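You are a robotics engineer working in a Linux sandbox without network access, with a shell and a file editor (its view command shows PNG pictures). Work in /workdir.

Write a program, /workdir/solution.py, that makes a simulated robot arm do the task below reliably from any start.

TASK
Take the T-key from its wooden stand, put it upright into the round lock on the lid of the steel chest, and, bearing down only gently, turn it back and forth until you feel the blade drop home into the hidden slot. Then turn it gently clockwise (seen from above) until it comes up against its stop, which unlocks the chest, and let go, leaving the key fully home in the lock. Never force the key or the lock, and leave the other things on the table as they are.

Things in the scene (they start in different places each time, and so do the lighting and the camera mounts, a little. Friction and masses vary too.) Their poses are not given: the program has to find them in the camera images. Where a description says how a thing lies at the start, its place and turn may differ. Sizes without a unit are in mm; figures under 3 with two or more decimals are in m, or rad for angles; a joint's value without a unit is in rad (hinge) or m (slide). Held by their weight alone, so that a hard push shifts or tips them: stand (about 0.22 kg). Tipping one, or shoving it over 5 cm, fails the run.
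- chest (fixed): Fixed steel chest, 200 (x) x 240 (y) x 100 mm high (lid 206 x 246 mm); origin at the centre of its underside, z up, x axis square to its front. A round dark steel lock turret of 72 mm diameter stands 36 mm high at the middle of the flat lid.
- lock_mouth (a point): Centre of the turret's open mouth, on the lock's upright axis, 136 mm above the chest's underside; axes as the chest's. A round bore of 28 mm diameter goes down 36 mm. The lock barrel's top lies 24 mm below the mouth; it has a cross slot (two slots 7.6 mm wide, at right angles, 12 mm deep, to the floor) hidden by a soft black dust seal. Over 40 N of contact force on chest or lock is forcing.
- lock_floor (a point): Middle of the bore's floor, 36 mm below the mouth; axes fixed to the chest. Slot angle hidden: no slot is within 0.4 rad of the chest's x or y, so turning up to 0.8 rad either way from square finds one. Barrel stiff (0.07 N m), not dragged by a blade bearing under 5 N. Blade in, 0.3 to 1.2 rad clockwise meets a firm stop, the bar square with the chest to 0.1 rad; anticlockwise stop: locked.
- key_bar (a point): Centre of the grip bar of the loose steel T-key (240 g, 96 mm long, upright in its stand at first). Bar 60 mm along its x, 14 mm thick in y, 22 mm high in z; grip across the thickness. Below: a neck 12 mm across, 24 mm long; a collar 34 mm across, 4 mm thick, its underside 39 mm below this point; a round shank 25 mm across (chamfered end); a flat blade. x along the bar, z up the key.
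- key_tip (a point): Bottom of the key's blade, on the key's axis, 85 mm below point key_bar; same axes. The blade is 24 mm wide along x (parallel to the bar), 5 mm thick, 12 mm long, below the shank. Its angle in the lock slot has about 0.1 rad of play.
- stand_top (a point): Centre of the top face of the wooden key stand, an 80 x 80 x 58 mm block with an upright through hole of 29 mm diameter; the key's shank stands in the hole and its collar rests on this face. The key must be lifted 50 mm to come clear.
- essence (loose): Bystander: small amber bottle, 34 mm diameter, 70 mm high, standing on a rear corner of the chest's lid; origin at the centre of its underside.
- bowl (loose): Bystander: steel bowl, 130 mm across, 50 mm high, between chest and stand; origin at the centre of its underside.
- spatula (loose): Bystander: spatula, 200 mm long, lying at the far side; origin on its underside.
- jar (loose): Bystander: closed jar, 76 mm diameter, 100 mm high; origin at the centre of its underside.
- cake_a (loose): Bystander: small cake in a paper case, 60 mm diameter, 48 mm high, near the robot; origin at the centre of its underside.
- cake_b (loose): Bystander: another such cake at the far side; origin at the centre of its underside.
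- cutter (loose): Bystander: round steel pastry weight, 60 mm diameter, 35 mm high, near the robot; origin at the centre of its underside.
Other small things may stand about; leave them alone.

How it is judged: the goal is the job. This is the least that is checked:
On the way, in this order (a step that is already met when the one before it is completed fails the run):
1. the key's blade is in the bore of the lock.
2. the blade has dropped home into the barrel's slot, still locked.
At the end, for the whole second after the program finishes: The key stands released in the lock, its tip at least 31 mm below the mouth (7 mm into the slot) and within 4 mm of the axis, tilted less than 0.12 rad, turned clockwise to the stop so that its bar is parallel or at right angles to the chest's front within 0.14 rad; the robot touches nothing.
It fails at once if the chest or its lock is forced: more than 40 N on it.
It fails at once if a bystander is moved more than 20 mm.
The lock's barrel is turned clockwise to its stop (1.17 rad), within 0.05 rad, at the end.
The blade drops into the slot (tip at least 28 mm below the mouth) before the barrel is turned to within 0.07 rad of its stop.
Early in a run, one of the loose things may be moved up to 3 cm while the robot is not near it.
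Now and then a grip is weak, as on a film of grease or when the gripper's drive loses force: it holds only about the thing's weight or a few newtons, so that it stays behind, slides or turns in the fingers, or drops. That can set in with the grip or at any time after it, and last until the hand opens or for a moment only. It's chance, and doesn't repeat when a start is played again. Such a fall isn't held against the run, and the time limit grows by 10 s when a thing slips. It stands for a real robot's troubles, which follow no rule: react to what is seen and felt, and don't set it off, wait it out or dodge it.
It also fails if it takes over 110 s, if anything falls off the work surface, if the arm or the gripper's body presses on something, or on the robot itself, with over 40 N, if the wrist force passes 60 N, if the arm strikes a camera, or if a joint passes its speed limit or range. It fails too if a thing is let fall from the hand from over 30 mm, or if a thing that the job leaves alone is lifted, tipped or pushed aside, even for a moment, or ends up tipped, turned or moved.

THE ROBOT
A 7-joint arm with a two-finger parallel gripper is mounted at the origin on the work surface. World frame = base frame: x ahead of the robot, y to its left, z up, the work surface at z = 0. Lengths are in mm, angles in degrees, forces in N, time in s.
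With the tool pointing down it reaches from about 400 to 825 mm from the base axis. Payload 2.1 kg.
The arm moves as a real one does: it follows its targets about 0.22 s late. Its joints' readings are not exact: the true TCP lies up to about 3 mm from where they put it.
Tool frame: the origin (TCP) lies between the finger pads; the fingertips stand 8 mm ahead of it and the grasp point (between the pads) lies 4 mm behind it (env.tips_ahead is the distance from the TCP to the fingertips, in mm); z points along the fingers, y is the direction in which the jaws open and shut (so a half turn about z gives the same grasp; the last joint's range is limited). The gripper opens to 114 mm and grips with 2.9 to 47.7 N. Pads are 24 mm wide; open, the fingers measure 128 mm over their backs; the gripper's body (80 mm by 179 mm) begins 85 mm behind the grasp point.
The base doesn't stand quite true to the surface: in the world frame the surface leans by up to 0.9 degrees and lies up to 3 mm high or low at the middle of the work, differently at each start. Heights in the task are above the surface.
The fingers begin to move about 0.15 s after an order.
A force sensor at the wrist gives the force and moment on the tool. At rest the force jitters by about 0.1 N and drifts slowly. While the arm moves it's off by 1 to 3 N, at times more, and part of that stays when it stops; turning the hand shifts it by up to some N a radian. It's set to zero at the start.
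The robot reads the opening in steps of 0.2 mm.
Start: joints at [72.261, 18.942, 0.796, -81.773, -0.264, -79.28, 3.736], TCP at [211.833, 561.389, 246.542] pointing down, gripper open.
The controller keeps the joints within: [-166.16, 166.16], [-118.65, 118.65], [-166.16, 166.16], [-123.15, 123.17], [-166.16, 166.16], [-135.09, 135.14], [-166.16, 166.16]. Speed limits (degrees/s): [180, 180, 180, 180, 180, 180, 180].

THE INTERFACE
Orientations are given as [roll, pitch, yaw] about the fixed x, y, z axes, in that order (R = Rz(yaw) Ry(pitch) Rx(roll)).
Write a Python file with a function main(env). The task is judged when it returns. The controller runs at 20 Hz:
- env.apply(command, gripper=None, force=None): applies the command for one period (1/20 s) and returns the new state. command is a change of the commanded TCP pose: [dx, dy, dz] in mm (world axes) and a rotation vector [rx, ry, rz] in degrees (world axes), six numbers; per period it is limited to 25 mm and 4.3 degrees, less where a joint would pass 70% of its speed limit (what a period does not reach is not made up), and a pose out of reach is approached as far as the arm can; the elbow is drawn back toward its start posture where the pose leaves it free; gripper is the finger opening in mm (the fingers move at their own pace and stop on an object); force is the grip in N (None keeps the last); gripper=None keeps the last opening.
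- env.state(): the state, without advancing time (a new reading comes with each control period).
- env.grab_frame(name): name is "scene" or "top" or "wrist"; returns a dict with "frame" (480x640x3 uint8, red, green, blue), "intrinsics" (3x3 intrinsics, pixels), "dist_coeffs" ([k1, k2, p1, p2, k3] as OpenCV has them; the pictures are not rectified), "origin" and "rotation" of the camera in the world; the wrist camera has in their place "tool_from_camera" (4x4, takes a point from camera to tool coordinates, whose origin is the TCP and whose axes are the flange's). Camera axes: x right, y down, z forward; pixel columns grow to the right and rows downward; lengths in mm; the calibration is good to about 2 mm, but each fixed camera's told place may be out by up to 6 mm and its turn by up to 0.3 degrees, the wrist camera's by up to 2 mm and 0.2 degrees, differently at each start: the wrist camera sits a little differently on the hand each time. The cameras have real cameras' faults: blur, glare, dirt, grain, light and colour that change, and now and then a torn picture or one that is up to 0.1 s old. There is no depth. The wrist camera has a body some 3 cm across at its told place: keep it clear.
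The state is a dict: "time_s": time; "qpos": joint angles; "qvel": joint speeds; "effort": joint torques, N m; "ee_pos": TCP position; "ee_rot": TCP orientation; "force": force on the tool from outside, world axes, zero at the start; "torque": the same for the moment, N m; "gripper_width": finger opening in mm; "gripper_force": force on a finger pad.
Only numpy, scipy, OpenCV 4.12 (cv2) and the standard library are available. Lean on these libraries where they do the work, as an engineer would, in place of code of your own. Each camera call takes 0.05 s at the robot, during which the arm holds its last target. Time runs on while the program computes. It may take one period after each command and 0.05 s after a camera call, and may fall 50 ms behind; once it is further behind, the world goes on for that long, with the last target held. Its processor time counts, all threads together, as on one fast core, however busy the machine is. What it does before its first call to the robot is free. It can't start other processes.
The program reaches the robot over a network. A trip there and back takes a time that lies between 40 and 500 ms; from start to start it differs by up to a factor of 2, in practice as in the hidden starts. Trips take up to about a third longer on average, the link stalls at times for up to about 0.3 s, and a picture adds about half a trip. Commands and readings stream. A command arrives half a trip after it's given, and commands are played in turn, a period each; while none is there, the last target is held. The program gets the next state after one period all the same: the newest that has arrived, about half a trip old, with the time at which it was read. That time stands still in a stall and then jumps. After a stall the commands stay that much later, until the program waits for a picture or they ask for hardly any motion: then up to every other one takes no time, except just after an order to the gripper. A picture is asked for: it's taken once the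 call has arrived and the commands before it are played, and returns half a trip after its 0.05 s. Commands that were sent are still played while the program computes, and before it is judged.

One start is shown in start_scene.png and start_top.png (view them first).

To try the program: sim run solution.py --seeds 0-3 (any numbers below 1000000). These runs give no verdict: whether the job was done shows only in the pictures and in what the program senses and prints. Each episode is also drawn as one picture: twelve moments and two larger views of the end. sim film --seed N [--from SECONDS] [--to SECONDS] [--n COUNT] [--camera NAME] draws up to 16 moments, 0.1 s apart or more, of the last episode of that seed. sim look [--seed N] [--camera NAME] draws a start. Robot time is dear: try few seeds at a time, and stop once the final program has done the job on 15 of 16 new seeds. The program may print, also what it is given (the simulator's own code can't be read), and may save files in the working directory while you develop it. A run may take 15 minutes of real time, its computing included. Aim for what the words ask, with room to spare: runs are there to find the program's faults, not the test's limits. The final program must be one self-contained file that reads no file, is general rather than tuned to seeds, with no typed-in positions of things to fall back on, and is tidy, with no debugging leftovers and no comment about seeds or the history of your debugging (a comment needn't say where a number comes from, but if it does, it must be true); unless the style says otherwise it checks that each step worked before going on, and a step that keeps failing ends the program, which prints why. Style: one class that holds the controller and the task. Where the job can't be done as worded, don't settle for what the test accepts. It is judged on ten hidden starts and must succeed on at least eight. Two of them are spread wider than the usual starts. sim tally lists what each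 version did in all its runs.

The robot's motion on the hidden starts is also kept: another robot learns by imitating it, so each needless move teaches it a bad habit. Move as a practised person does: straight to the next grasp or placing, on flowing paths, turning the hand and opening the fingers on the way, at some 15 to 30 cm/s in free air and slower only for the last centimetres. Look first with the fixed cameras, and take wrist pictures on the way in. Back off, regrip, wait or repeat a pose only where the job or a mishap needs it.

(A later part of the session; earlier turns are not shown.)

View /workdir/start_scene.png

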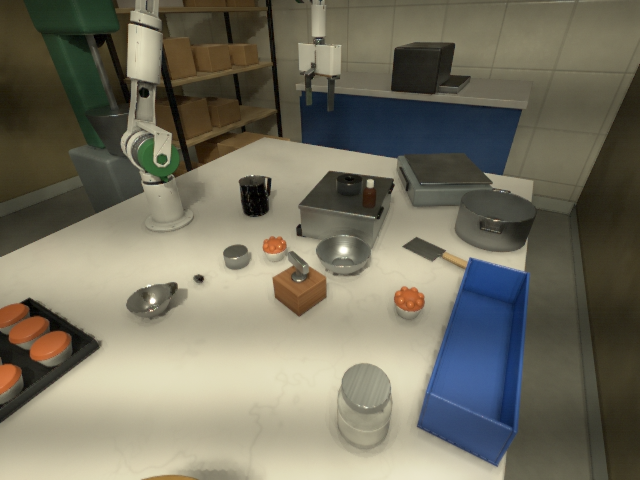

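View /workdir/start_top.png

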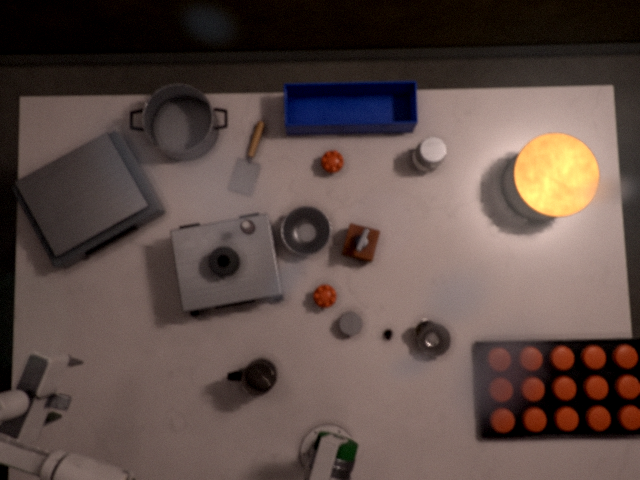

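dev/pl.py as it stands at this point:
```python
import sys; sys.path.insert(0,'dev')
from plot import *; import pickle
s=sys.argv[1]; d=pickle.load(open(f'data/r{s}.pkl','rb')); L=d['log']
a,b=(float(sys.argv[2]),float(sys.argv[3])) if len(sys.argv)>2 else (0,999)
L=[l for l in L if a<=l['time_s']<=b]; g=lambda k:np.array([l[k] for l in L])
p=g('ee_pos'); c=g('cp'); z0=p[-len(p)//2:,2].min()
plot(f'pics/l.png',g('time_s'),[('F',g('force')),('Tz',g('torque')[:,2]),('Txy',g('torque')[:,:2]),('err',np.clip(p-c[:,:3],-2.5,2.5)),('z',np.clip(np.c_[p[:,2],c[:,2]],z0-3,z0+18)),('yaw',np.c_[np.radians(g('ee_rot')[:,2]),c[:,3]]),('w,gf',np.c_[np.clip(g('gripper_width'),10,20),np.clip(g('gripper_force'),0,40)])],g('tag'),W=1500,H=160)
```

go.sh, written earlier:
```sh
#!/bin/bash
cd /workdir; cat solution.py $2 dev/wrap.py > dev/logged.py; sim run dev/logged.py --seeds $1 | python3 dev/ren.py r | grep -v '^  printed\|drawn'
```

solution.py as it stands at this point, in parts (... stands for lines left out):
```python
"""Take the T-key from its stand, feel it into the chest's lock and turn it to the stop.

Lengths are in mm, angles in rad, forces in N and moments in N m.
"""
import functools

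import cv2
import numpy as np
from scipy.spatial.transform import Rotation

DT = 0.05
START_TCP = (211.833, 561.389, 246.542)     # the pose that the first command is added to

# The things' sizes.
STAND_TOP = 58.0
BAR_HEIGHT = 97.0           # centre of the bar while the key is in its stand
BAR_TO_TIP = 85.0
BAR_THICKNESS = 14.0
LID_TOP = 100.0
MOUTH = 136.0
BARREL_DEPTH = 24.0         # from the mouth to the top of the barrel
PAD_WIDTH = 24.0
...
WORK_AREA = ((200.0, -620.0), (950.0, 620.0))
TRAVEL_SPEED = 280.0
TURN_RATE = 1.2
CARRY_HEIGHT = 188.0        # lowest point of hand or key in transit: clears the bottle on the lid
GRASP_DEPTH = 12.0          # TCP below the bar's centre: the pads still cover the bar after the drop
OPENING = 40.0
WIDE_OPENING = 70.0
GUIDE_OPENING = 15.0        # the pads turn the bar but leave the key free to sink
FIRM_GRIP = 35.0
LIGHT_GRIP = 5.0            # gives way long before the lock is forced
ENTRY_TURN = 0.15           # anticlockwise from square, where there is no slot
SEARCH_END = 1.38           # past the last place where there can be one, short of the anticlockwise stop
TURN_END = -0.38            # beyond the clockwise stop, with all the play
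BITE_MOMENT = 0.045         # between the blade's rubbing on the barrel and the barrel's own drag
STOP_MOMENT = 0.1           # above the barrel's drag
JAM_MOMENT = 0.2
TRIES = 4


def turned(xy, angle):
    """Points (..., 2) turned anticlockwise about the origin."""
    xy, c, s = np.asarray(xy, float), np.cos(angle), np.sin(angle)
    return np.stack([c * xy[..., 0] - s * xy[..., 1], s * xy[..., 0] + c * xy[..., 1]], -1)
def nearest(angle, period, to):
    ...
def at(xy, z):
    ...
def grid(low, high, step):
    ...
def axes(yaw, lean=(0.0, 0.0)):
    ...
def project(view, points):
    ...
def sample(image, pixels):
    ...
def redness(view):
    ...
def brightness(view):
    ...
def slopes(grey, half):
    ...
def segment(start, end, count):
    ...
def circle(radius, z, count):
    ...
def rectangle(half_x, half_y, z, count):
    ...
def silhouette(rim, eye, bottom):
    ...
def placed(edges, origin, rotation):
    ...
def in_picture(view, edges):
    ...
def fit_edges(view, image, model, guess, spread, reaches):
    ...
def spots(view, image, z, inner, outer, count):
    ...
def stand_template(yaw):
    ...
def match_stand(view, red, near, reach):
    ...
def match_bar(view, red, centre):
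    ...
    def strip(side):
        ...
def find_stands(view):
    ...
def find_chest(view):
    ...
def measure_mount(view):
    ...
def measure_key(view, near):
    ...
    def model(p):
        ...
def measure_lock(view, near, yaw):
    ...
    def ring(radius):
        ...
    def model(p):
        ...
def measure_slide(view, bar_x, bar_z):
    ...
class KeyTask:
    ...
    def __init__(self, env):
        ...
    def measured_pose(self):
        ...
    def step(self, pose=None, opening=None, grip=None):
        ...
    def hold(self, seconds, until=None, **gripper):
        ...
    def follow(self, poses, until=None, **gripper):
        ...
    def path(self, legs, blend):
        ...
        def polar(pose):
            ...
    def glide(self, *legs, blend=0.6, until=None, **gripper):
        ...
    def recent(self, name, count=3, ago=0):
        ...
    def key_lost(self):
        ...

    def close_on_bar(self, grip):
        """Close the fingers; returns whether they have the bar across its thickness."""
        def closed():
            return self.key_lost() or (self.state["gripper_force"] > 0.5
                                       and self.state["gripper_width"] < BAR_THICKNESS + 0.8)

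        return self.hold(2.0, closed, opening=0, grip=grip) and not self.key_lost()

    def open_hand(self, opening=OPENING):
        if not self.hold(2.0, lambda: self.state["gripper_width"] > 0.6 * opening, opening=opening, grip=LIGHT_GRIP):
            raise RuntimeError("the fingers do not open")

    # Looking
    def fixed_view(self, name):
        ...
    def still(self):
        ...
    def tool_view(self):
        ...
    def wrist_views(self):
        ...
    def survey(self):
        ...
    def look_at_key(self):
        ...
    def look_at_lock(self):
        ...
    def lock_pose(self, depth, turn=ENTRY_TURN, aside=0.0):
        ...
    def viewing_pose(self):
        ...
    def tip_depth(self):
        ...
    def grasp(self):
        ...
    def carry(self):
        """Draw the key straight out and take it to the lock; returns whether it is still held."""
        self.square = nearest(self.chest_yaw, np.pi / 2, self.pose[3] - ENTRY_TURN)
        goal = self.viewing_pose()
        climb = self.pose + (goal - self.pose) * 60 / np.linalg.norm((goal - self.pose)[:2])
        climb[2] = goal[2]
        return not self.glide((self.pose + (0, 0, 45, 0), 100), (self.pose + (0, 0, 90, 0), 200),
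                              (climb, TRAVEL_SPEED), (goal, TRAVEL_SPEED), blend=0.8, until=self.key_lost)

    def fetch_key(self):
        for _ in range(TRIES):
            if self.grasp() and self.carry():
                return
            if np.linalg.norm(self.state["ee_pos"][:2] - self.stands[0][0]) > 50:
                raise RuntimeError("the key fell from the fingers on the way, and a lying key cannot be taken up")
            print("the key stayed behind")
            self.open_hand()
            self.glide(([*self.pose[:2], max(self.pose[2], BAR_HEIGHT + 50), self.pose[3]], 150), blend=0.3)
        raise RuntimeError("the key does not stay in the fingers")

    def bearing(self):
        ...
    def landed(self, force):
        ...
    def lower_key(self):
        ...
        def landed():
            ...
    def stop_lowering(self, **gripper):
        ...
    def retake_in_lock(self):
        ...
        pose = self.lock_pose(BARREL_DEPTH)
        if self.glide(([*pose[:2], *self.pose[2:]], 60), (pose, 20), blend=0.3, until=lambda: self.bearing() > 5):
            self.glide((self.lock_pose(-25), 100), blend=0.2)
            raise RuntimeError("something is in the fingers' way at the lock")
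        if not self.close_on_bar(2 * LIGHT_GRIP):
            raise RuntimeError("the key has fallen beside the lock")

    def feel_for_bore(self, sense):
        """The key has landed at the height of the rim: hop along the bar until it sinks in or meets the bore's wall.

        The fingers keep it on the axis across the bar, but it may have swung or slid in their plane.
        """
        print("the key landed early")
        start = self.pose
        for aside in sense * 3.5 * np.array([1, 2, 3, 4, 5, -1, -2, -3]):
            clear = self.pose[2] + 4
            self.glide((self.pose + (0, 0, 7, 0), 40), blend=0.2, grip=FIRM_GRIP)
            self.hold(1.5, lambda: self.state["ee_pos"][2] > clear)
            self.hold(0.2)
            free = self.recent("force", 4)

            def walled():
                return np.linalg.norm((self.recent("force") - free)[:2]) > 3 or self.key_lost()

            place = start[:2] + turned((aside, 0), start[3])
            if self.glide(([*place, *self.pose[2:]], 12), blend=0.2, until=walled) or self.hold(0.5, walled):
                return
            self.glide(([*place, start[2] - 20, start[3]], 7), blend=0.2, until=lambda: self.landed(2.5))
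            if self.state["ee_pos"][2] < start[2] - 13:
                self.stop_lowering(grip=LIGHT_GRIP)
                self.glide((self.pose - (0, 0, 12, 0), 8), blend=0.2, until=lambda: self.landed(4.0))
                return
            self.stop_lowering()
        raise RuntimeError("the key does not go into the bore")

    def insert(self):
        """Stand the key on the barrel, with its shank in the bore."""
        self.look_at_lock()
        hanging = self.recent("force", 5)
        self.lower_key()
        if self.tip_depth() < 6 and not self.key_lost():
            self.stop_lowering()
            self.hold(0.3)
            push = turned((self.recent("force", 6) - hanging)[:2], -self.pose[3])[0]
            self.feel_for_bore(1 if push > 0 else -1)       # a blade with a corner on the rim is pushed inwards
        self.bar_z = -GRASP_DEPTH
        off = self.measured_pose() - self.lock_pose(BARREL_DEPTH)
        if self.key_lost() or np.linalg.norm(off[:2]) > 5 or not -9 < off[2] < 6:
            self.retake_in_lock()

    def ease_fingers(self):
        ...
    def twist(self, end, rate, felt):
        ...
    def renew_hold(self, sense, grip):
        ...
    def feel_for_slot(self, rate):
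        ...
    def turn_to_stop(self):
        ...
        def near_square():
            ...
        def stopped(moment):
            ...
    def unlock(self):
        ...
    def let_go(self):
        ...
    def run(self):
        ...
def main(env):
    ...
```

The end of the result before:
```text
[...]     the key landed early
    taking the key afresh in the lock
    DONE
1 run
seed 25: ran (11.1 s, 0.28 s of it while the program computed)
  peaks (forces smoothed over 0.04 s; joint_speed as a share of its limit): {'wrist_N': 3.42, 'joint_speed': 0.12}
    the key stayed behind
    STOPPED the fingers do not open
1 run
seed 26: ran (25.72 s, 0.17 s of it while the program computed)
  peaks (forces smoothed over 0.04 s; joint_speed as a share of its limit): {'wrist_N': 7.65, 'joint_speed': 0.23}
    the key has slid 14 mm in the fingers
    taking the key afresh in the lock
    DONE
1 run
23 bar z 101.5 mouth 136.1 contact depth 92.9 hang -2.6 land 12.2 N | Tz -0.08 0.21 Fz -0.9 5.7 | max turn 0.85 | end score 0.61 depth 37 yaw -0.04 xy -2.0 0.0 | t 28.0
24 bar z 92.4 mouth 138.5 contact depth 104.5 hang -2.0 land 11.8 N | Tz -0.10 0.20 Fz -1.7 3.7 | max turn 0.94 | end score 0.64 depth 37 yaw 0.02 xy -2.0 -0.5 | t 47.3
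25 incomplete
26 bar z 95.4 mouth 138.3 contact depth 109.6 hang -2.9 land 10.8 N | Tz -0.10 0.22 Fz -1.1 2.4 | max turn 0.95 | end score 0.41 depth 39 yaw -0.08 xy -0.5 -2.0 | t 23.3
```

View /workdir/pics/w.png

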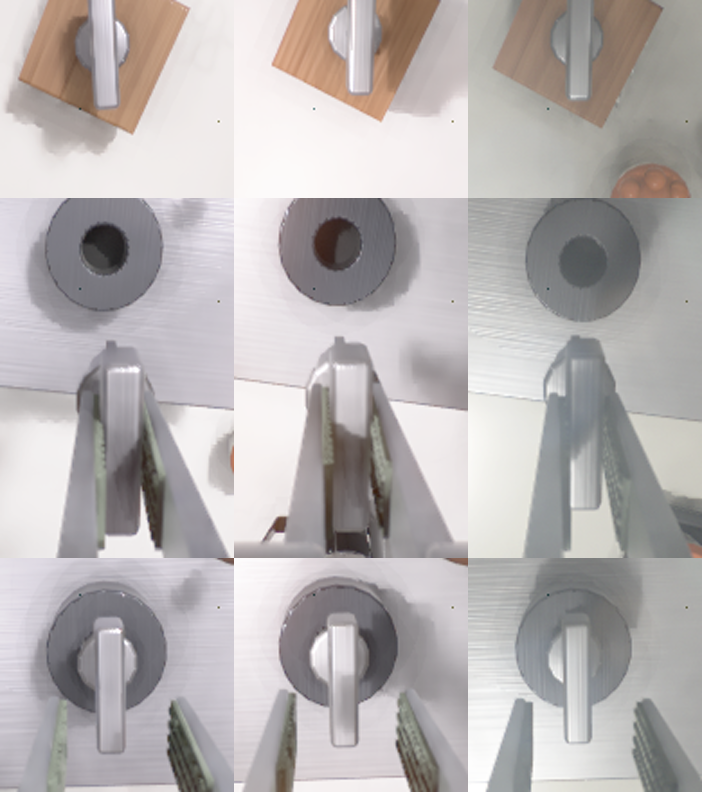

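```bash
cd /workdir; python3 - <<'E'
import pickle,numpy as np
L=pickle.load(open('data/r25.pkl','rb'))['log']
i=next(i for i,l in enumerate(L) if l['tag']=='carry')
for l in L[i-3:i+45:3]: print('%.2f'%l['time_s'],l['tag'],l['ee_pos'][2].round(1),round(l['gripper_width'],1),round(l['gripper_force'],1),l['force'][2].round(1))
E
python3 dev/pl.py 24 13 42
```

View /workdir/pics/l.png

```text
6.10 close_on_bar 84.8 27.6 0.0 0.1
6.25 carry 84.2 13.9 35.0 1.5
6.40 carry 84.2 13.9 35.0 3.7
6.55 carry 83.5 14.0 5.7 0.3
6.70 carry 84.2 14.0 5.6 -0.4
6.85 carry 86.5 14.0 5.6 -0.1
6.99 carry 92.1 14.0 5.6 -0.1
7.14 carry 103.7 14.0 5.6 -1.0
7.22 carry 112.2 13.9 5.6 -0.1
7.43 carry 140.0 0.5 0.0 0.1
7.60 open_hand 158.0 0.5 0.0 -0.9
7.75 open_hand 178.0 0.5 0.0 -0.4
7.90 open_hand 201.8 1.0 0.0 1.1
8.05 open_hand 210.4 15.5 0.0 0.7
8.18 open_hand 212.3 9.5 0.0 0.2
8.28 open_hand 212.8 1.3 0.0 0.4
```

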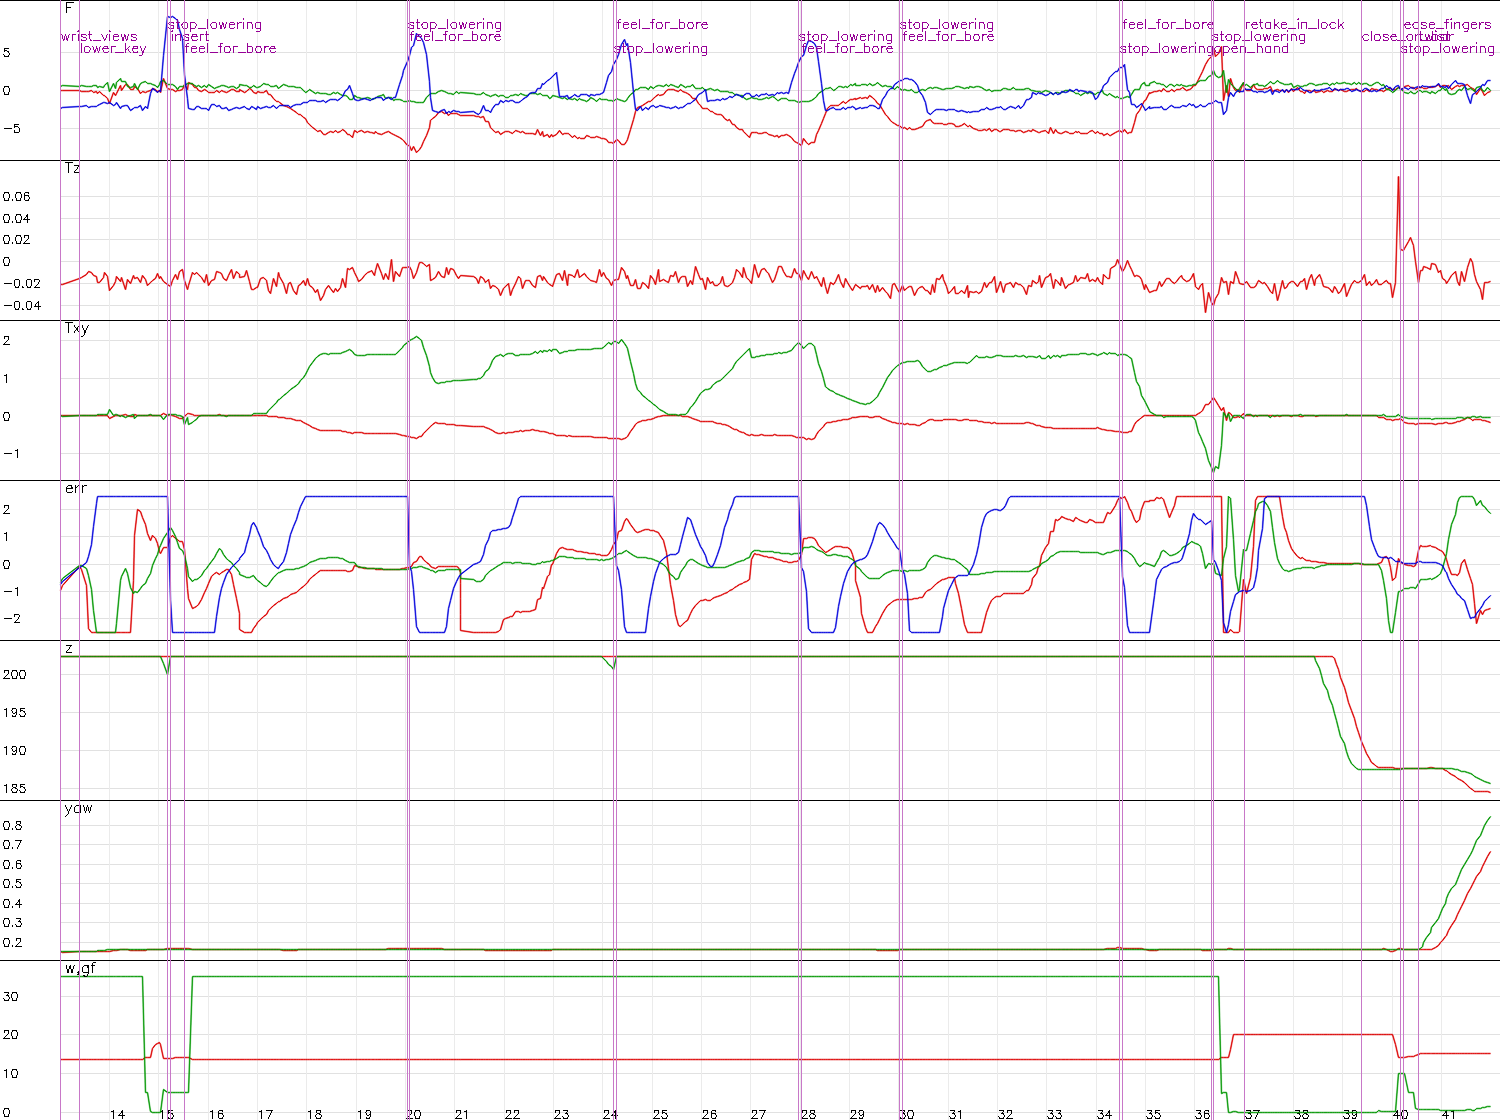

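```bash
cd /workdir; python3 - <<'E'
s=open('solution.py').read()
def rep(a,b):
    global s
    assert s.count(a)==1,a
    s=s.replace(a,b)
def between(a,b,new):
    global s
    i=s.index(a); j=s.index(b,i); s=s[:i]+new+s[j:]
rep('''        return self.hold(2.0, closed, opening=0, grip=grip) and not self.key_lost()
''','''        if not self.hold(2.0, closed, opening=0, grip=grip):
            return False
        self.hold(0.4, lambda: self.state["gripper_force"] > 0.8 * grip)
        return not self.key_lost()
''')
between("        goal = self.viewing_pose()","    def fetch_key",'''        start, goal = self.pose, self.viewing_pose()
        climb = start + (goal - start) * 60 / np.linalg.norm((goal - start)[:2])
        climb[2] = goal[2]
        poses = self.path([(start + (0, 0, 45, 0), 100), (start + (0, 0, 90, 0), 200),
                           (climb, TRAVEL_SPEED), (goal, TRAVEL_SPEED)], blend=0.8)
        in_stand = poses[:, 2] < start[2] + 25
        if self.follow(poses[in_stand], lambda: self.state["gripper_force"] < FIRM_GRIP / 2):
            self.glide((start, 50), blend=0.3, grip=LIGHT_GRIP)     # a weak grip: put the key back
            return False
        return not self.follow(poses[~in_stand], self.key_lost)

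''')
rep('print("the key stayed behind")','print("the grip did not hold")')
between("    def feel_for_bore","        self.bar_z = -GRASP_DEPTH\n        off",'''    def feel_for_bore(self, hanging):
        """The key has landed at the height of the rim: hop along the bar until it sinks in or meets the bore's wall.

        The fingers keep it on the axis across the bar, but it may have swung or slid in their plane.
        hanging is the force that was read while it touched nothing.
        """
        def walled():
            force = self.recent("force") - hanging
            return self.key_lost() or (np.linalg.norm(force[:2]) > 3 and force[2] < 2)

        print("the key landed early")
        self.stop_lowering()
        self.hold(0.3)
        start = self.pose
        push = turned((self.recent("force", 6) - hanging)[:2], -start[3])[0]    # inwards, if a corner is on the rim
        for aside in np.copysign(3.5, push) * np.array([1, 2, 3, 4, 5, -1, -2, -3]):
            clear = self.pose[2] + 4
            self.glide((self.pose + (0, 0, 7, 0), 40), blend=0.2, grip=FIRM_GRIP)
            self.hold(1.5, lambda: self.state["ee_pos"][2] > clear)
            place = start[:2] + turned((aside, 0), start[3])
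            self.glide(([*place, *self.pose[2:]], 12), ([*place, start[2] - 20, start[3]], 7),
                       blend=0.2, until=lambda: walled() or self.landed(2.5))
            self.stop_lowering()
            if walled():
                return
            if self.pose[2] < start[2] - 13:
                self.glide((self.pose - (0, 0, 12, 0), 8), blend=0.2, until=lambda: self.landed(4.0), grip=LIGHT_GRIP)
                return
        raise RuntimeError("the key does not go into the bore")

    def insert(self):
        """Stand the key on the barrel, with its shank in the bore and its bar well between the pads."""
        self.look_at_lock()
        hanging = self.recent("force", 5)
        self.lower_key()
        if self.tip_depth() < 6 and not self.key_lost():
            self.feel_for_bore(hanging)
''')
open('solution.py','w').write(s)
E
cat > dev/fW.py <<'E'

_step=KeyTask.step
def step(self,pose=None,opening=None,grip=None):
    import sys
    f=sys._getframe(); n=[]
    while f: n.append(f.f_code.co_name); f=f.f_back
    k=self.__dict__.setdefault('_k',{})
    if 'carry' in n:
        k['n']=k.get('n',0)+1
        if k['n']==4: grip=4
    _step(self,pose,opening,grip)
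KeyTask.step=step
E
dev/go.sh 24 dev/fE.py;  dev/go.sh 25 dev/fW.py; dev/go.sh 10 dev/fC.py; python3 dev/summ.py 24 25 10; sed -n '/^class KeyTask/,$p' solution.py
```

```text
seed 24: ran (30.97 s, 0.62 s of it while the program computed)
  peaks (forces smoothed over 0.04 s; joint_speed as a share of its limit): {'wrist_N': 9.46, 'joint_speed': 0.23}
    the key landed early
    taking the key afresh in the lock
    DONE
1 run
seed 25: ran (30.3 s, 0.17 s of it while the program computed)
  peaks (forces smoothed over 0.04 s; joint_speed as a share of its limit): {'wrist_N': 7.22, 'joint_speed': 0.22}
    the grip did not hold
    DONE
1 run
seed 10: ran (47.07 s, 0.23 s of it while the program computed)
  peaks (forces smoothed over 0.04 s; joint_speed as a share of its limit): {'wrist_N': 9.05, 'joint_speed': 0.21}
    the grip did not hold
    the key landed early
    taking the key afresh in the lock
    DONE
1 run
24 bar z 91.6 mouth 137.6 contact depth 104.7 hang -2.1 land 11.7 N | Tz -0.10 0.18 Fz -0.6 3.8 | max turn 1.00 | end score 0.65 depth 37 yaw -0.00 xy -2.0 -0.5 | t 28.6
25 bar z 96.8 mouth 138.2 contact depth 18.5 hang -2.1 land 9.8 N | Tz -0.08 0.21 Fz -1.1 3.1 | max turn 1.36 | end score 0.61 depth 36 yaw -0.02 xy -1.0 -0.5 | t 28.0
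10 bar z 99.5 mouth 137.2 contact depth 102.5 hang -2.2 land 11.0 N | Tz -0.09 0.23 Fz -2.9 1.9 | max turn 1.36 | end score 0.57 depth 40 yaw -0.00 xy -2.0 0.5 | t 44.5
class KeyTask:
    """Drives the arm through the job. A pose is [x, y, z, yaw] of the TCP, with the fingers pointing down."""

    def __init__(self, env):
        self.env = env
        self.state = env.state()
        self.history = [self.state]
        self.pose = np.r_[START_TCP, self.measured_pose()[3]]       # as commanded
        self.mount_shift = np.zeros(3)      # of the wrist camera, in tool axes
        self.stands = []                    # (place, yaw) of the key in its stand, likeliest first
        self.mouth = self.chest_yaw = None
        self.square = None                  # the hand's yaw, square with the chest, from which turns are counted
        self.bar_x = self.bar_z = 0.0       # centre of the bar in the hand, in tool axes
        self.turn_rate = 0.0
        self.free_moment = 0.0              # what the wrist reads about the upright while nothing resists

    # Moving and sensing

    def measured_pose(self):
        return np.r_[self.state["ee_pos"], np.radians(self.state["ee_rot"][2])]

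    def step(self, pose=None, opening=None, grip=None):
        """Command a pose for one period."""
        pose = self.pose if pose is None else np.array(pose, float)
        change = pose - self.pose
        self.state = self.env.apply([*change[:3], 0, 0, np.degrees(change[3])], gripper=opening, force=grip)
        self.history.append(self.state)
        self.pose = pose

    def hold(self, seconds, until=None, **gripper):
        """Stand still; returns whether until() came true first."""
        return self.follow([self.pose] * round(seconds / DT), until, **gripper)

    def follow(self, poses, until=None, **gripper):
        """Play poses, with an order to the gripper at the first; returns whether until() cut them short."""
        for pose in poses:
            self.step(pose, **gripper)
            gripper = {}
            if until and until():
                return True
        return False

    def path(self, legs, blend):
        """Poses through legs (pose, speed) on arcs about the base, with the corners rounded over blend seconds."""
        def polar(pose):
            return np.array([np.hypot(pose[0], pose[1]), np.arctan2(pose[1], pose[0]), pose[2], pose[3]])

        times, knots = [0.0], [polar(self.pose)]
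        for pose, speed in legs:
            knots.append(polar(pose))
            change = knots[-1] - knots[-2]
            length = np.linalg.norm(change[:3] * (1, (knots[-1][0] + knots[-2][0]) / 2, 1))
            times.append(times[-1] + max(length / speed, abs(change[3]) / TURN_RATE, 1e-3))
        window = np.hanning(round(blend / DT) + 3)[1:-1]
        clock = np.arange(DT - blend, times[-1] + blend + DT, DT)
        radius, bearing, z, yaw = (np.convolve(np.interp(clock, times, track), window / window.sum(), "valid")
                                   for track in np.transpose(knots))
        return np.c_[radius * np.cos(bearing), radius * np.sin(bearing), z, yaw]

    def glide(self, *legs, blend=0.6, until=None, **gripper):
        return self.follow(self.path(legs, blend), until, **gripper)

    def recent(self, name, count=3, ago=0):
        """Median of the last readings, or of those some periods ago."""
        return np.median([state[name] for state in self.history[-count - ago:][:count]], axis=0)

    def key_lost(self):
        return self.state["gripper_width"] < BAR_THICKNESS - 3

    def close_on_bar(self, grip):
        """Close the fingers; returns whether they have the bar across its thickness."""
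        def closed():
            return self.key_lost() or (self.state["gripper_force"] > 0.5
                                       and self.state["gripper_width"] < BAR_THICKNESS + 0.8)

        if not self.hold(2.0, closed, opening=0, grip=grip):
            return False
        self.hold(0.4, lambda: self.state["gripper_force"] > 0.8 * grip)
        return not self.key_lost()

    def open_hand(self, opening=OPENING):
        if not self.hold(2.0, lambda: self.state["gripper_width"] > 0.6 * opening, opening=opening, grip=LIGHT_GRIP):
            raise RuntimeError("the fingers do not open")

    # Looking

    def fixed_view(self, name):
        view = self.env.grab_frame(name)
        return dict(view, axes=Rotation.from_euler("xyz", view["rotation"], degrees=True).as_matrix())

    def still(self):
        """Whether the arm has arrived and has stayed put for a moment."""
        last = self.history[-5:]
        return (last[-1]["time_s"] - last[0]["time_s"] > 0.12
                and np.ptp([state["ee_pos"] for state in last], axis=0).max() < 0.7
                and np.linalg.norm(self.state["ee_pos"] - self.pose[:3]) < 2.5)

    def tool_view(self):
        """A wrist picture, as a view in tool axes."""
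        view = self.env.grab_frame("wrist")
        self.state = self.env.state()
        mount = np.asarray(view["tool_from_camera"])
        return dict(view, origin=mount[:3, 3] + self.mount_shift, axes=mount[:3, :3])

    def wrist_views(self):
        """A wrist picture from a still hand, as a view in the world and as a view in tool axes."""
        for _ in range(TRIES):
            if not self.hold(2.0, self.still):      # the arm could not go where it was sent
                self.pose = self.measured_pose()
            before = self.state["ee_pos"]
            view = self.tool_view()
            if np.linalg.norm(self.state["ee_pos"] - before) < 1.5:
                break
        hand = Rotation.from_euler("xyz", self.state["ee_rot"], degrees=True).as_matrix()
        tcp = 0.3 * before + 0.7 * self.state["ee_pos"]     # the picture was taken between the two readings
        return dict(view, origin=tcp + hand @ view["origin"], axes=hand @ view["axes"]), view

    def survey(self):
        """Find the key and the chest from above, and see how the wrist camera sits on the hand."""
        chest = None
        for _ in range(TRIES):
            view = self.fixed_view("top")
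            self.stands, chest = self.stands or find_stands(view), chest or find_chest(view)
            if self.stands and chest:
                break
        else:
            raise RuntimeError("the top camera does not show the " + ("chest" if self.stands else "key"))
        self.mouth, self.chest_yaw = at(chest[0], MOUTH), chest[1]
        for _ in range(2):
            shift = measure_mount(self.tool_view())
            if shift is not None:
                self.mount_shift = shift
                break

    def look_at_key(self):
        """Bring the wrist camera over the stand; returns the centre and yaw of the key's bar."""
        for place, yaw in self.stands:
            for offset in ((62, 0), (50, 15), (75, -20)):       # further viewpoints get past glare and dirt
                self.glide(([*(place - turned(offset, yaw)), CARRY_HEIGHT + 8, yaw], TRAVEL_SPEED),
                           blend=0.8, opening=OPENING)
                found = measure_key(self.wrist_views()[0], place)
                if found:
                    bar, yaw = found[0], nearest(found[1], np.pi, yaw)
                    self.stands = [(bar[:2], yaw)]
                    return bar, yaw
        raise RuntimeError("the key is not to be seen upright in its stand")

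    def look_at_lock(self):
        """Measure the lock, and the key in the hand, from the viewing pose."""
        for attempt in range(TRIES):
            if attempt:
                self.glide((self.viewing_pose() + (0, 0, 10 * attempt, 0), 100))
            view, in_tool = self.wrist_views()
            found = measure_lock(view, self.mouth[:2], self.chest_yaw)
            if found:
                self.mouth, self.chest_yaw = found
                self.square = nearest(self.chest_yaw, np.pi / 2, self.square)
                slide = measure_slide(in_tool, self.bar_x, self.bar_z)
                if slide:
                    print(f"the key has slid {slide:.0f} mm in the fingers")
                    self.bar_z += slide
                return
        raise RuntimeError("the wrist camera does not show the lock")

    # Places at the lock

    def lock_pose(self, depth, turn=ENTRY_TURN, aside=0.0):
        """The pose with the key's tip on the lock's axis (or aside along the bar), at a depth below the mouth."""
        yaw = self.square + turn
        height = self.mouth[2] - depth + self.bar_z + BAR_TO_TIP
        return np.r_[self.mouth[:2] + turned((aside - self.bar_x, 0), yaw), height, yaw]

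    def viewing_pose(self):
        """Short of the lock, so that the camera looks straight down on it, past the key."""
        return self.lock_pose(MOUTH - CARRY_HEIGHT, aside=-45)

    def tip_depth(self):
        return self.mouth[2] - (self.state["ee_pos"][2] - self.bar_z - BAR_TO_TIP)

    # The job

    def grasp(self):
        """Grip the key in its stand; returns whether it is held."""
        bar, yaw = self.look_at_key()
        pose = np.r_[bar - (0, 0, GRASP_DEPTH), yaw]
        self.glide((pose + (0, 0, 40, 0), 200), (pose, 100), blend=0.5)
        if not self.close_on_bar(FIRM_GRIP):
            return False
        hand = self.measured_pose()
        self.bar_x, self.bar_z = turned(bar[:2] - hand[:2], -hand[3])[0], hand[2] - bar[2]
        return True

    def carry(self):
        """Draw the key straight out and take it to the lock; returns whether it is still held."""
        self.square = nearest(self.chest_yaw, np.pi / 2, self.pose[3] - ENTRY_TURN)
        start, goal = self.pose, self.viewing_pose()
        climb = start + (goal - start) * 60 / np.linalg.norm((goal - start)[:2])
        climb[2] = goal[2]
        poses = self.path([(start + (0, 0, 45, 0), 100), (start + (0, 0, 90, 0), 200),
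                           (climb, TRAVEL_SPEED), (goal, TRAVEL_SPEED)], blend=0.8)
        in_stand = poses[:, 2] < start[2] + 25
        if self.follow(poses[in_stand], lambda: self.state["gripper_force"] < FIRM_GRIP / 2):
            self.glide((start, 50), blend=0.3, grip=LIGHT_GRIP)     # a weak grip: put the key back
            return False
        return not self.follow(poses[~in_stand], self.key_lost)

    def fetch_key(self):
        for _ in range(TRIES):
            if self.grasp() and self.carry():
                return
            if np.linalg.norm(self.state["ee_pos"][:2] - self.stands[0][0]) > 50:
                raise RuntimeError("the key fell from the fingers on the way, and a lying key cannot be taken up")
            print("the grip did not hold")
            self.open_hand()
            self.glide(([*self.pose[:2], max(self.pose[2], BAR_HEIGHT + 50), self.pose[3]], 150), blend=0.3)
        raise RuntimeError("the key does not stay in the fingers")

    def bearing(self):
        """By how much the upward force on the hand has just risen."""
        return self.recent("force", 2)[2] - self.recent("force", 10, ago=6)[2]

    def landed(self, force):
        return self.bearing() > force or self.key_lost()

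    def lower_key(self):
        """Lower the key into the bore until it lands, creeping the last millimetres."""
        def landed():
            return self.landed(1.2 if self.tip_depth() > BARREL_DEPTH - 6 else 4.0)

        legs = [(-42, 150), (-12, 70), (BARREL_DEPTH - 4.5, 30), (BARREL_DEPTH + 6, 3)]
        poses = self.path([(self.lock_pose(depth), speed) for depth, speed in legs], blend=0.4)
        clear = poses[:, 2] > self.lock_pose(-8)[2]
        self.follow(poses[clear], self.key_lost)
        self.follow(poses[~clear], landed, grip=LIGHT_GRIP)

    def stop_lowering(self, **gripper):
        """Take back what the commands have run ahead of the hand."""
        self.step([*self.pose[:2], self.state["ee_pos"][2], self.pose[3]], **gripper)

    def retake_in_lock(self):
        """Take the bar afresh where the key stands in the bore, perhaps leaning or turned."""
        print("taking the key afresh in the lock")
        self.stop_lowering()
        self.open_hand(WIDE_OPENING)
        self.bar_x, self.bar_z = 0.0, -GRASP_DEPTH
        pose = self.lock_pose(BARREL_DEPTH)
        if self.glide(([*pose[:2], *self.pose[2:]], 60), (pose, 20), blend=0.3, until=lambda: self.bearing() > 5):
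            self.glide((self.lock_pose(-25), 100), blend=0.2)
            raise RuntimeError("something is in the fingers' way at the lock")
        if not self.close_on_bar(2 * LIGHT_GRIP):
            raise RuntimeError("the key has fallen beside the lock")

    def feel_for_bore(self, hanging):
        """The key has landed at the height of the rim: hop along the bar until it sinks in or meets the bore's wall.

        The fingers keep it on the axis across the bar, but it may have swung or slid in their plane.
        hanging is the force that was read while it touched nothing.
        """
        def walled():
            force = self.recent("force") - hanging
            return self.key_lost() or (np.linalg.norm(force[:2]) > 3 and force[2] < 2)

        print("the key landed early")
        self.stop_lowering()
        self.hold(0.3)
        start = self.pose
        push = turned((self.recent("force", 6) - hanging)[:2], -start[3])[0]    # inwards, if a corner is on the rim
        for aside in np.copysign(3.5, push) * np.array([1, 2, 3, 4, 5, -1, -2, -3]):
            clear = self.pose[2] + 4
            self.glide((self.pose + (0, 0, 7, 0), 40), blend=0.2, grip=FIRM_GRIP)
            self.hold(1.5, lambda: self.state["ee_pos"][2] > clear)
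            place = start[:2] + turned((aside, 0), start[3])
            self.glide(([*place, *self.pose[2:]], 12), ([*place, start[2] - 20, start[3]], 7),
                       blend=0.2, until=lambda: walled() or self.landed(2.5))
            self.stop_lowering()
            if walled():
                return
            if self.pose[2] < start[2] - 13:
                self.glide((self.pose - (0, 0, 12, 0), 8), blend=0.2, until=lambda: self.landed(4.0), grip=LIGHT_GRIP)
                return
        raise RuntimeError("the key does not go into the bore")

    def insert(self):
        """Stand the key on the barrel, with its shank in the bore and its bar well between the pads."""
        self.look_at_lock()
        hanging = self.recent("force", 5)
        self.lower_key()
        if self.tip_depth() < 6 and not self.key_lost():
            self.feel_for_bore(hanging)
        self.bar_z = -GRASP_DEPTH
        off = self.measured_pose() - self.lock_pose(BARREL_DEPTH)
        if self.key_lost() or np.linalg.norm(off[:2]) > 5 or not -9 < off[2] < 6:
            self.retake_in_lock()

    def ease_fingers(self):
        """Let the key bear on the barrel with just its own weight."""
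        self.stop_lowering(opening=GUIDE_OPENING, grip=LIGHT_GRIP)
        if not self.hold(2.0, lambda: self.state["gripper_width"] > GUIDE_OPENING - 0.5):
            raise RuntimeError("the fingers do not ease")
        self.free_moment = self.recent("torque", 12)[2]

    def twist(self, end, rate, felt):
        """Turn the key towards end at rate(turn); returns whether felt(resisting moment) came true on the way."""
        sense = np.sign(self.square + end - self.pose[3])
        regrips = 0
        while (left := sense * (self.square + end - self.pose[3])) > 0:
            turn = self.pose[3] - self.square
            self.turn_rate = sense * min(max(sense * self.turn_rate, 0) + 2.5 * DT, rate(turn), 0.1 + 4 * left)
            pose = self.lock_pose(BARREL_DEPTH, turn + self.turn_rate * DT)
            pose[:2] = self.pose[:2] + np.clip(pose[:2] - self.pose[:2], -0.25, 0.25)
            # The height gives way to the hand's, so that the pads do not press the key down.
            pose[2] = np.clip(0.9 * self.pose[2] + 0.1 * self.state["ee_pos"][2], pose[2] - 6, pose[2] + 6)
            self.step(pose)
            load = self.recent("torque")[2] - self.free_moment
            if abs(load) < 0.02:
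                self.free_moment += 0.05 * load
            if felt(-sense * load):
                return True
            if self.state["gripper_width"] > GUIDE_OPENING + 3.5:
                regrips += 1
                if regrips == TRIES:
                    raise RuntimeError("the key keeps turning in the fingers")
                self.renew_hold(-np.sign(load), LIGHT_GRIP + regrips)
        return False

    def renew_hold(self, sense, grip):
        """The bar has prised the fingers apart: open them, turn back to the bar and close in again."""
        print("the fingers gave way")
        lag = (self.state["gripper_width"] - BAR_THICKNESS) / PAD_WIDTH
        self.glide(([*self.pose[:3], self.measured_pose()[3] - sense * lag], 40), blend=0.3, opening=OPENING)
        self.open_hand()
        self.hold(2.0, lambda: self.state["gripper_width"] < GUIDE_OPENING + 0.5, opening=GUIDE_OPENING, grip=grip)
        self.turn_rate = 0.0

    def feel_for_slot(self, rate):
        """Turn forth and back; returns whether the blade has dropped in and taken hold of the barrel."""
        return any(self.twist(end, lambda _: rate, lambda moment: moment > BITE_MOMENT) for end in (SEARCH_END, 0.0))

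    def turn_to_stop(self):
        """Turn clockwise, slowing as the key comes square; returns whether it met the stop there."""
        def near_square():
            return self.measured_pose()[3] - self.square < 0

        def stopped(moment):
            rise = self.recent("torque")[2] - self.recent("torque", 10, ago=5)[2]
            return moment > JAM_MOMENT or (near_square() and moment > STOP_MOMENT and rise > 0.035)

        return self.twist(TURN_END, lambda turn: np.clip(0.16 + 2 * turn, 0.16, 0.7), stopped) and near_square()

    def unlock(self):
        for rate in (0.5, 0.35, 0.25):
            if self.feel_for_slot(rate) and self.turn_to_stop():
                return
            print("the blade has not gone home yet")
        raise RuntimeError("the key does not find the slot and the stop")

    def let_go(self):
        """Take the strain off, within the blade's play, so that the key does not spring back; then withdraw."""
        self.glide(([*self.pose[:3], self.square - 0.03], 40), blend=0.3)
        self.hold(1.0, lambda: self.recent("torque", 2)[2] - self.free_moment < STOP_MOMENT)
        self.open_hand()
        self.glide((self.pose + (0, 0, 60, 0), 150), blend=0.5)

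    def run(self):
        self.survey()
        self.fetch_key()
        self.insert()
        self.ease_fingers()
        self.unlock()
        self.let_go()


def main(env):
    try:
        KeyTask(env).run()
    except RuntimeError as reason:
        print("Stopped:", reason)
    else:
        print("Done: the key is home and turned to its stop.")
```

```bash
cd /workdir; cat > dev/t10.py <<'E'
import pickle,glob,re,sys,numpy as np
for fn in sorted(glob.glob('data/r*.pkl')):
    L=pickle.load(open(fn,'rb'))['log']; ev=[]
    for l in L:
        g=l['gripper_force']
        if l['tag'] in('carry','wrist_views','lower_key','lift','in','touch') and 13<l['gripper_width']<14.5 and not any(abs(g-x)<.3 for x in(35,5,6,7)): ev.append((round(l['time_s'],1),l['tag'],round(g,1)))
    if ev: print(fn,len(ev),ev[:6])
L=pickle.load(open('data/r10.pkl','rb'))['log']
i=next(i for i,l in enumerate(L) if l['tag']=='carry')
for l in L[i-4:i+26:2]: print('%.2f'%l['time_s'],l['tag'],l['ee_pos'][2].round(1),round(l['gripper_width'],1),round(l['gripper_force'],1),l['force'][2].round(1))
E
python3 dev/t10.py; python3 dev/pl.py 25 4 24
```

View /workdir/pics/l.png

```text
data/r10.pkl 7 [(6.9, 'carry', 26.2), (7.0, 'carry', 4.3), (7.1, 'carry', 4.3), (7.2, 'carry', 4.3), (7.2, 'carry', 4.3), (7.2, 'carry', 4.3)]
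data/r18.pkl 1 [(10.6, 'carry', 22.6)]
data/r20.pkl 1 [(7.9, 'carry', 0.0)]
data/r22.pkl 101 [(8.1, 'carry', 33.7), (8.1, 'carry', 33.6), (8.2, 'carry', 33.5), (8.2, 'carry', 33.5), (8.3, 'carry', 33.5), (8.3, 'carry', 33.5)]
data/r24.pkl 1 [(15.2, 'lower_key', 0.0)]
data/r25.pkl 4 [(6.5, 'carry', 4.0), (6.6, 'carry', 4.0), (6.6, 'carry', 4.0), (6.7, 'carry', 4.0)]
6.59 close_on_bar 87.9 27.6 0.0 0.2
6.70 close_on_bar 87.6 13.9 35.4 1.7
6.78 carry 87.5 13.9 35.0 1.6
6.89 carry 87.5 13.9 26.2 2.6
6.94 carry 87.0 14.0 5.9 0.6
7.08 carry 86.5 14.0 4.3 0.3
7.20 carry 86.4 14.0 4.3 -0.4
7.28 carry 86.5 14.0 4.3 -0.4
7.38 open_hand 86.8 14.0 5.0 -1.1
7.50 open_hand 87.1 14.0 5.0 -1.8
7.58 open_hand 87.4 14.0 5.0 -2.0
7.69 open_hand 87.6 14.0 5.0 -2.1
7.80 open_hand 87.5 14.0 5.0 -2.0
7.90 open_hand 87.8 16.2 0.0 -0.0
7.98 open_hand 87.9 25.4 0.0 0.1
```

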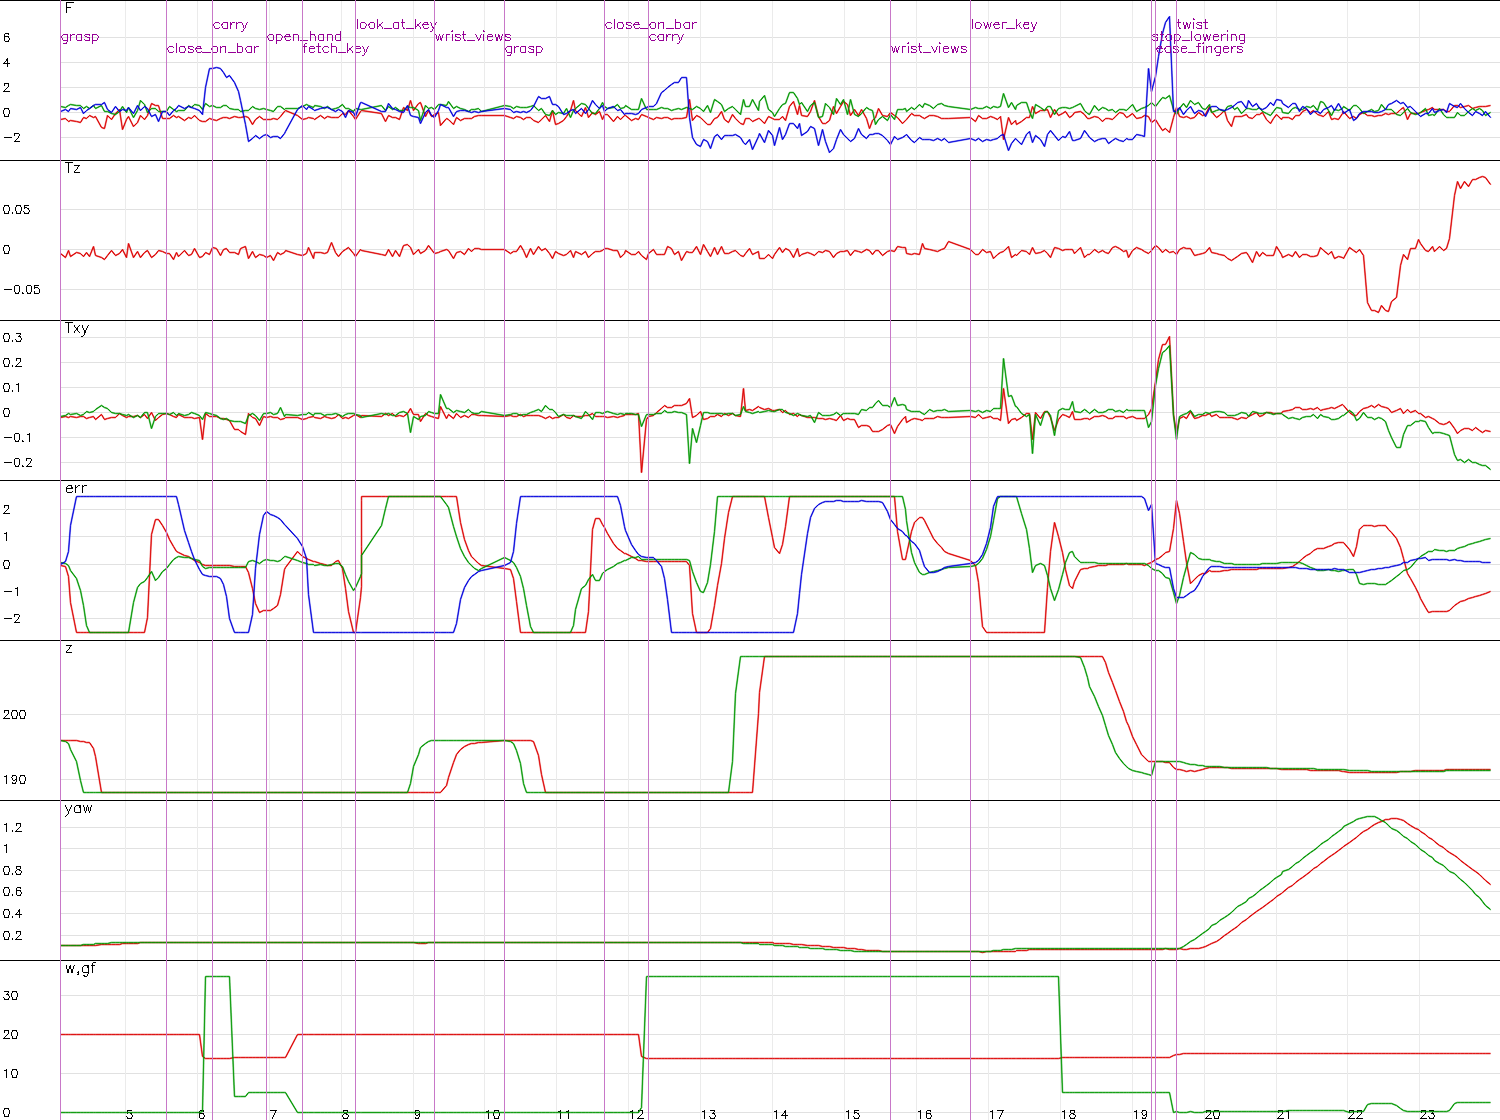

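```bash
cd /workdir; python3 - <<'E'
s=open('solution.py').read()
def rep(a,b):
    global s
    assert s.count(a)==1,a
    s=s.replace(a,b)
rep('''"""Take the T-key from its stand, feel it into the chest's lock and turn it to the stop.

''','''"""Take the T-key from its stand, feel it into the chest's lock and turn it to the stop.

The top camera finds the key and the chest roughly; one wrist picture on the way in to each
measures it. The key is set down on the barrel and the fingers are eased by a millimetre, so
that it bears with just its own weight while they turn it. When the blade drops into the slot,
the wrist feels the barrel's drag; turning clockwise, it then feels the stop.

''')
rep('''        self.square = nearest(self.chest_yaw, np.pi / 2, self.pose[3] - ENTRY_TURN)
''','''        # Of the four square yaws, the nearest that leaves the last joint room for the search.
        radial = np.arctan2(self.mouth[1], self.mouth[0])
        self.square = nearest(self.chest_yaw, np.pi / 2, np.clip(self.pose[3] - ENTRY_TURN, radial - 1.4, radial + 0.35))
''')
rep('''            self.glide(([*self.pose[:2], max(self.pose[2], BAR_HEIGHT + 50), self.pose[3]], 150), blend=0.3)
''','')
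rep('''        clear = poses[:, 2] > self.lock_pose(-8)[2]
        self.follow(poses[clear], self.key_lost)
        self.follow(poses[~clear], landed, grip=LIGHT_GRIP)
''','''        clear = poses[:, 2] > self.lock_pose(-3)[2]
        if not self.follow(poses[clear], self.key_lost):
            self.follow(poses[~clear], landed, grip=LIGHT_GRIP)
''')
rep('''        self.turn_rate = 0.0
        self.free_moment = 0.0 ''','''        self.turn_rate = 0.0                # of the key in the lock
        self.free_moment = 0.0 ''')
rep('''    def fetch_key(self):
''','''    def fetch_key(self):
        """Bring the key from its stand to the lock, gripping anew if it stays behind."""
''')
rep('''    def unlock(self):
''','''    def unlock(self):
        """Find the slot and turn to the stop, searching more slowly each time if that fails."""
''')
rep("JAM_MOMENT = 0.2\n","JAM_MOMENT = 0.2            # never turn on against this\n")
open('solution.py','w').write(s)
E
python3 - <<'E'
NO=1; import os; os.chdir('/workdir'); exec(open('dev/t7.py').read())
R=[]
for n,f in tops[16:48]:
    v=fv(f); k=find_stands(v); c=find_chest(v); R.append((int(n[1:]),*k[0][0],np.hypot(*k[0][0]),k[0][1],*c[0],np.hypot(*c[0]),c[1]))
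R=np.array(R)
for j in (3,4,7): print(R[R[:,j].argmin()],R[R[:,j].argmax()],sep='\n')
E
awk 'length>120' solution.py; python3 -m pyflakes solution.py 2>&1 | head
```

```text
[ 105.    395.   -158.    425.43   -0.05  500.    270.    568.24   -0.21]
[ 104.    615.    320.    693.27   -0.42  445.   -225.    498.65   -0.07]
[ 109.    505.     72.    510.11   -0.79  430.   -185.    468.11   -0.17]
[ 127.    608.    317.    685.68    0.84  530.   -195.    564.73    0.24]
[ 101.    467.   -202.    508.82   -0.26  410.    130.    430.12    0.07]
[ 115.    515.    128.    530.67    0.58  650.   -210.    683.08   -0.07]
        return placed(np.hstack([lid, circle(35.3 + p[6], 0, 60), circle(14.45 + p[7], 0, 36)]), p[:3], axes(p[3], p[4:6]))
        self.square = nearest(self.chest_yaw, np.pi / 2, np.clip(self.pose[3] - ENTRY_TURN, radial - 1.4, radial + 0.35))
```

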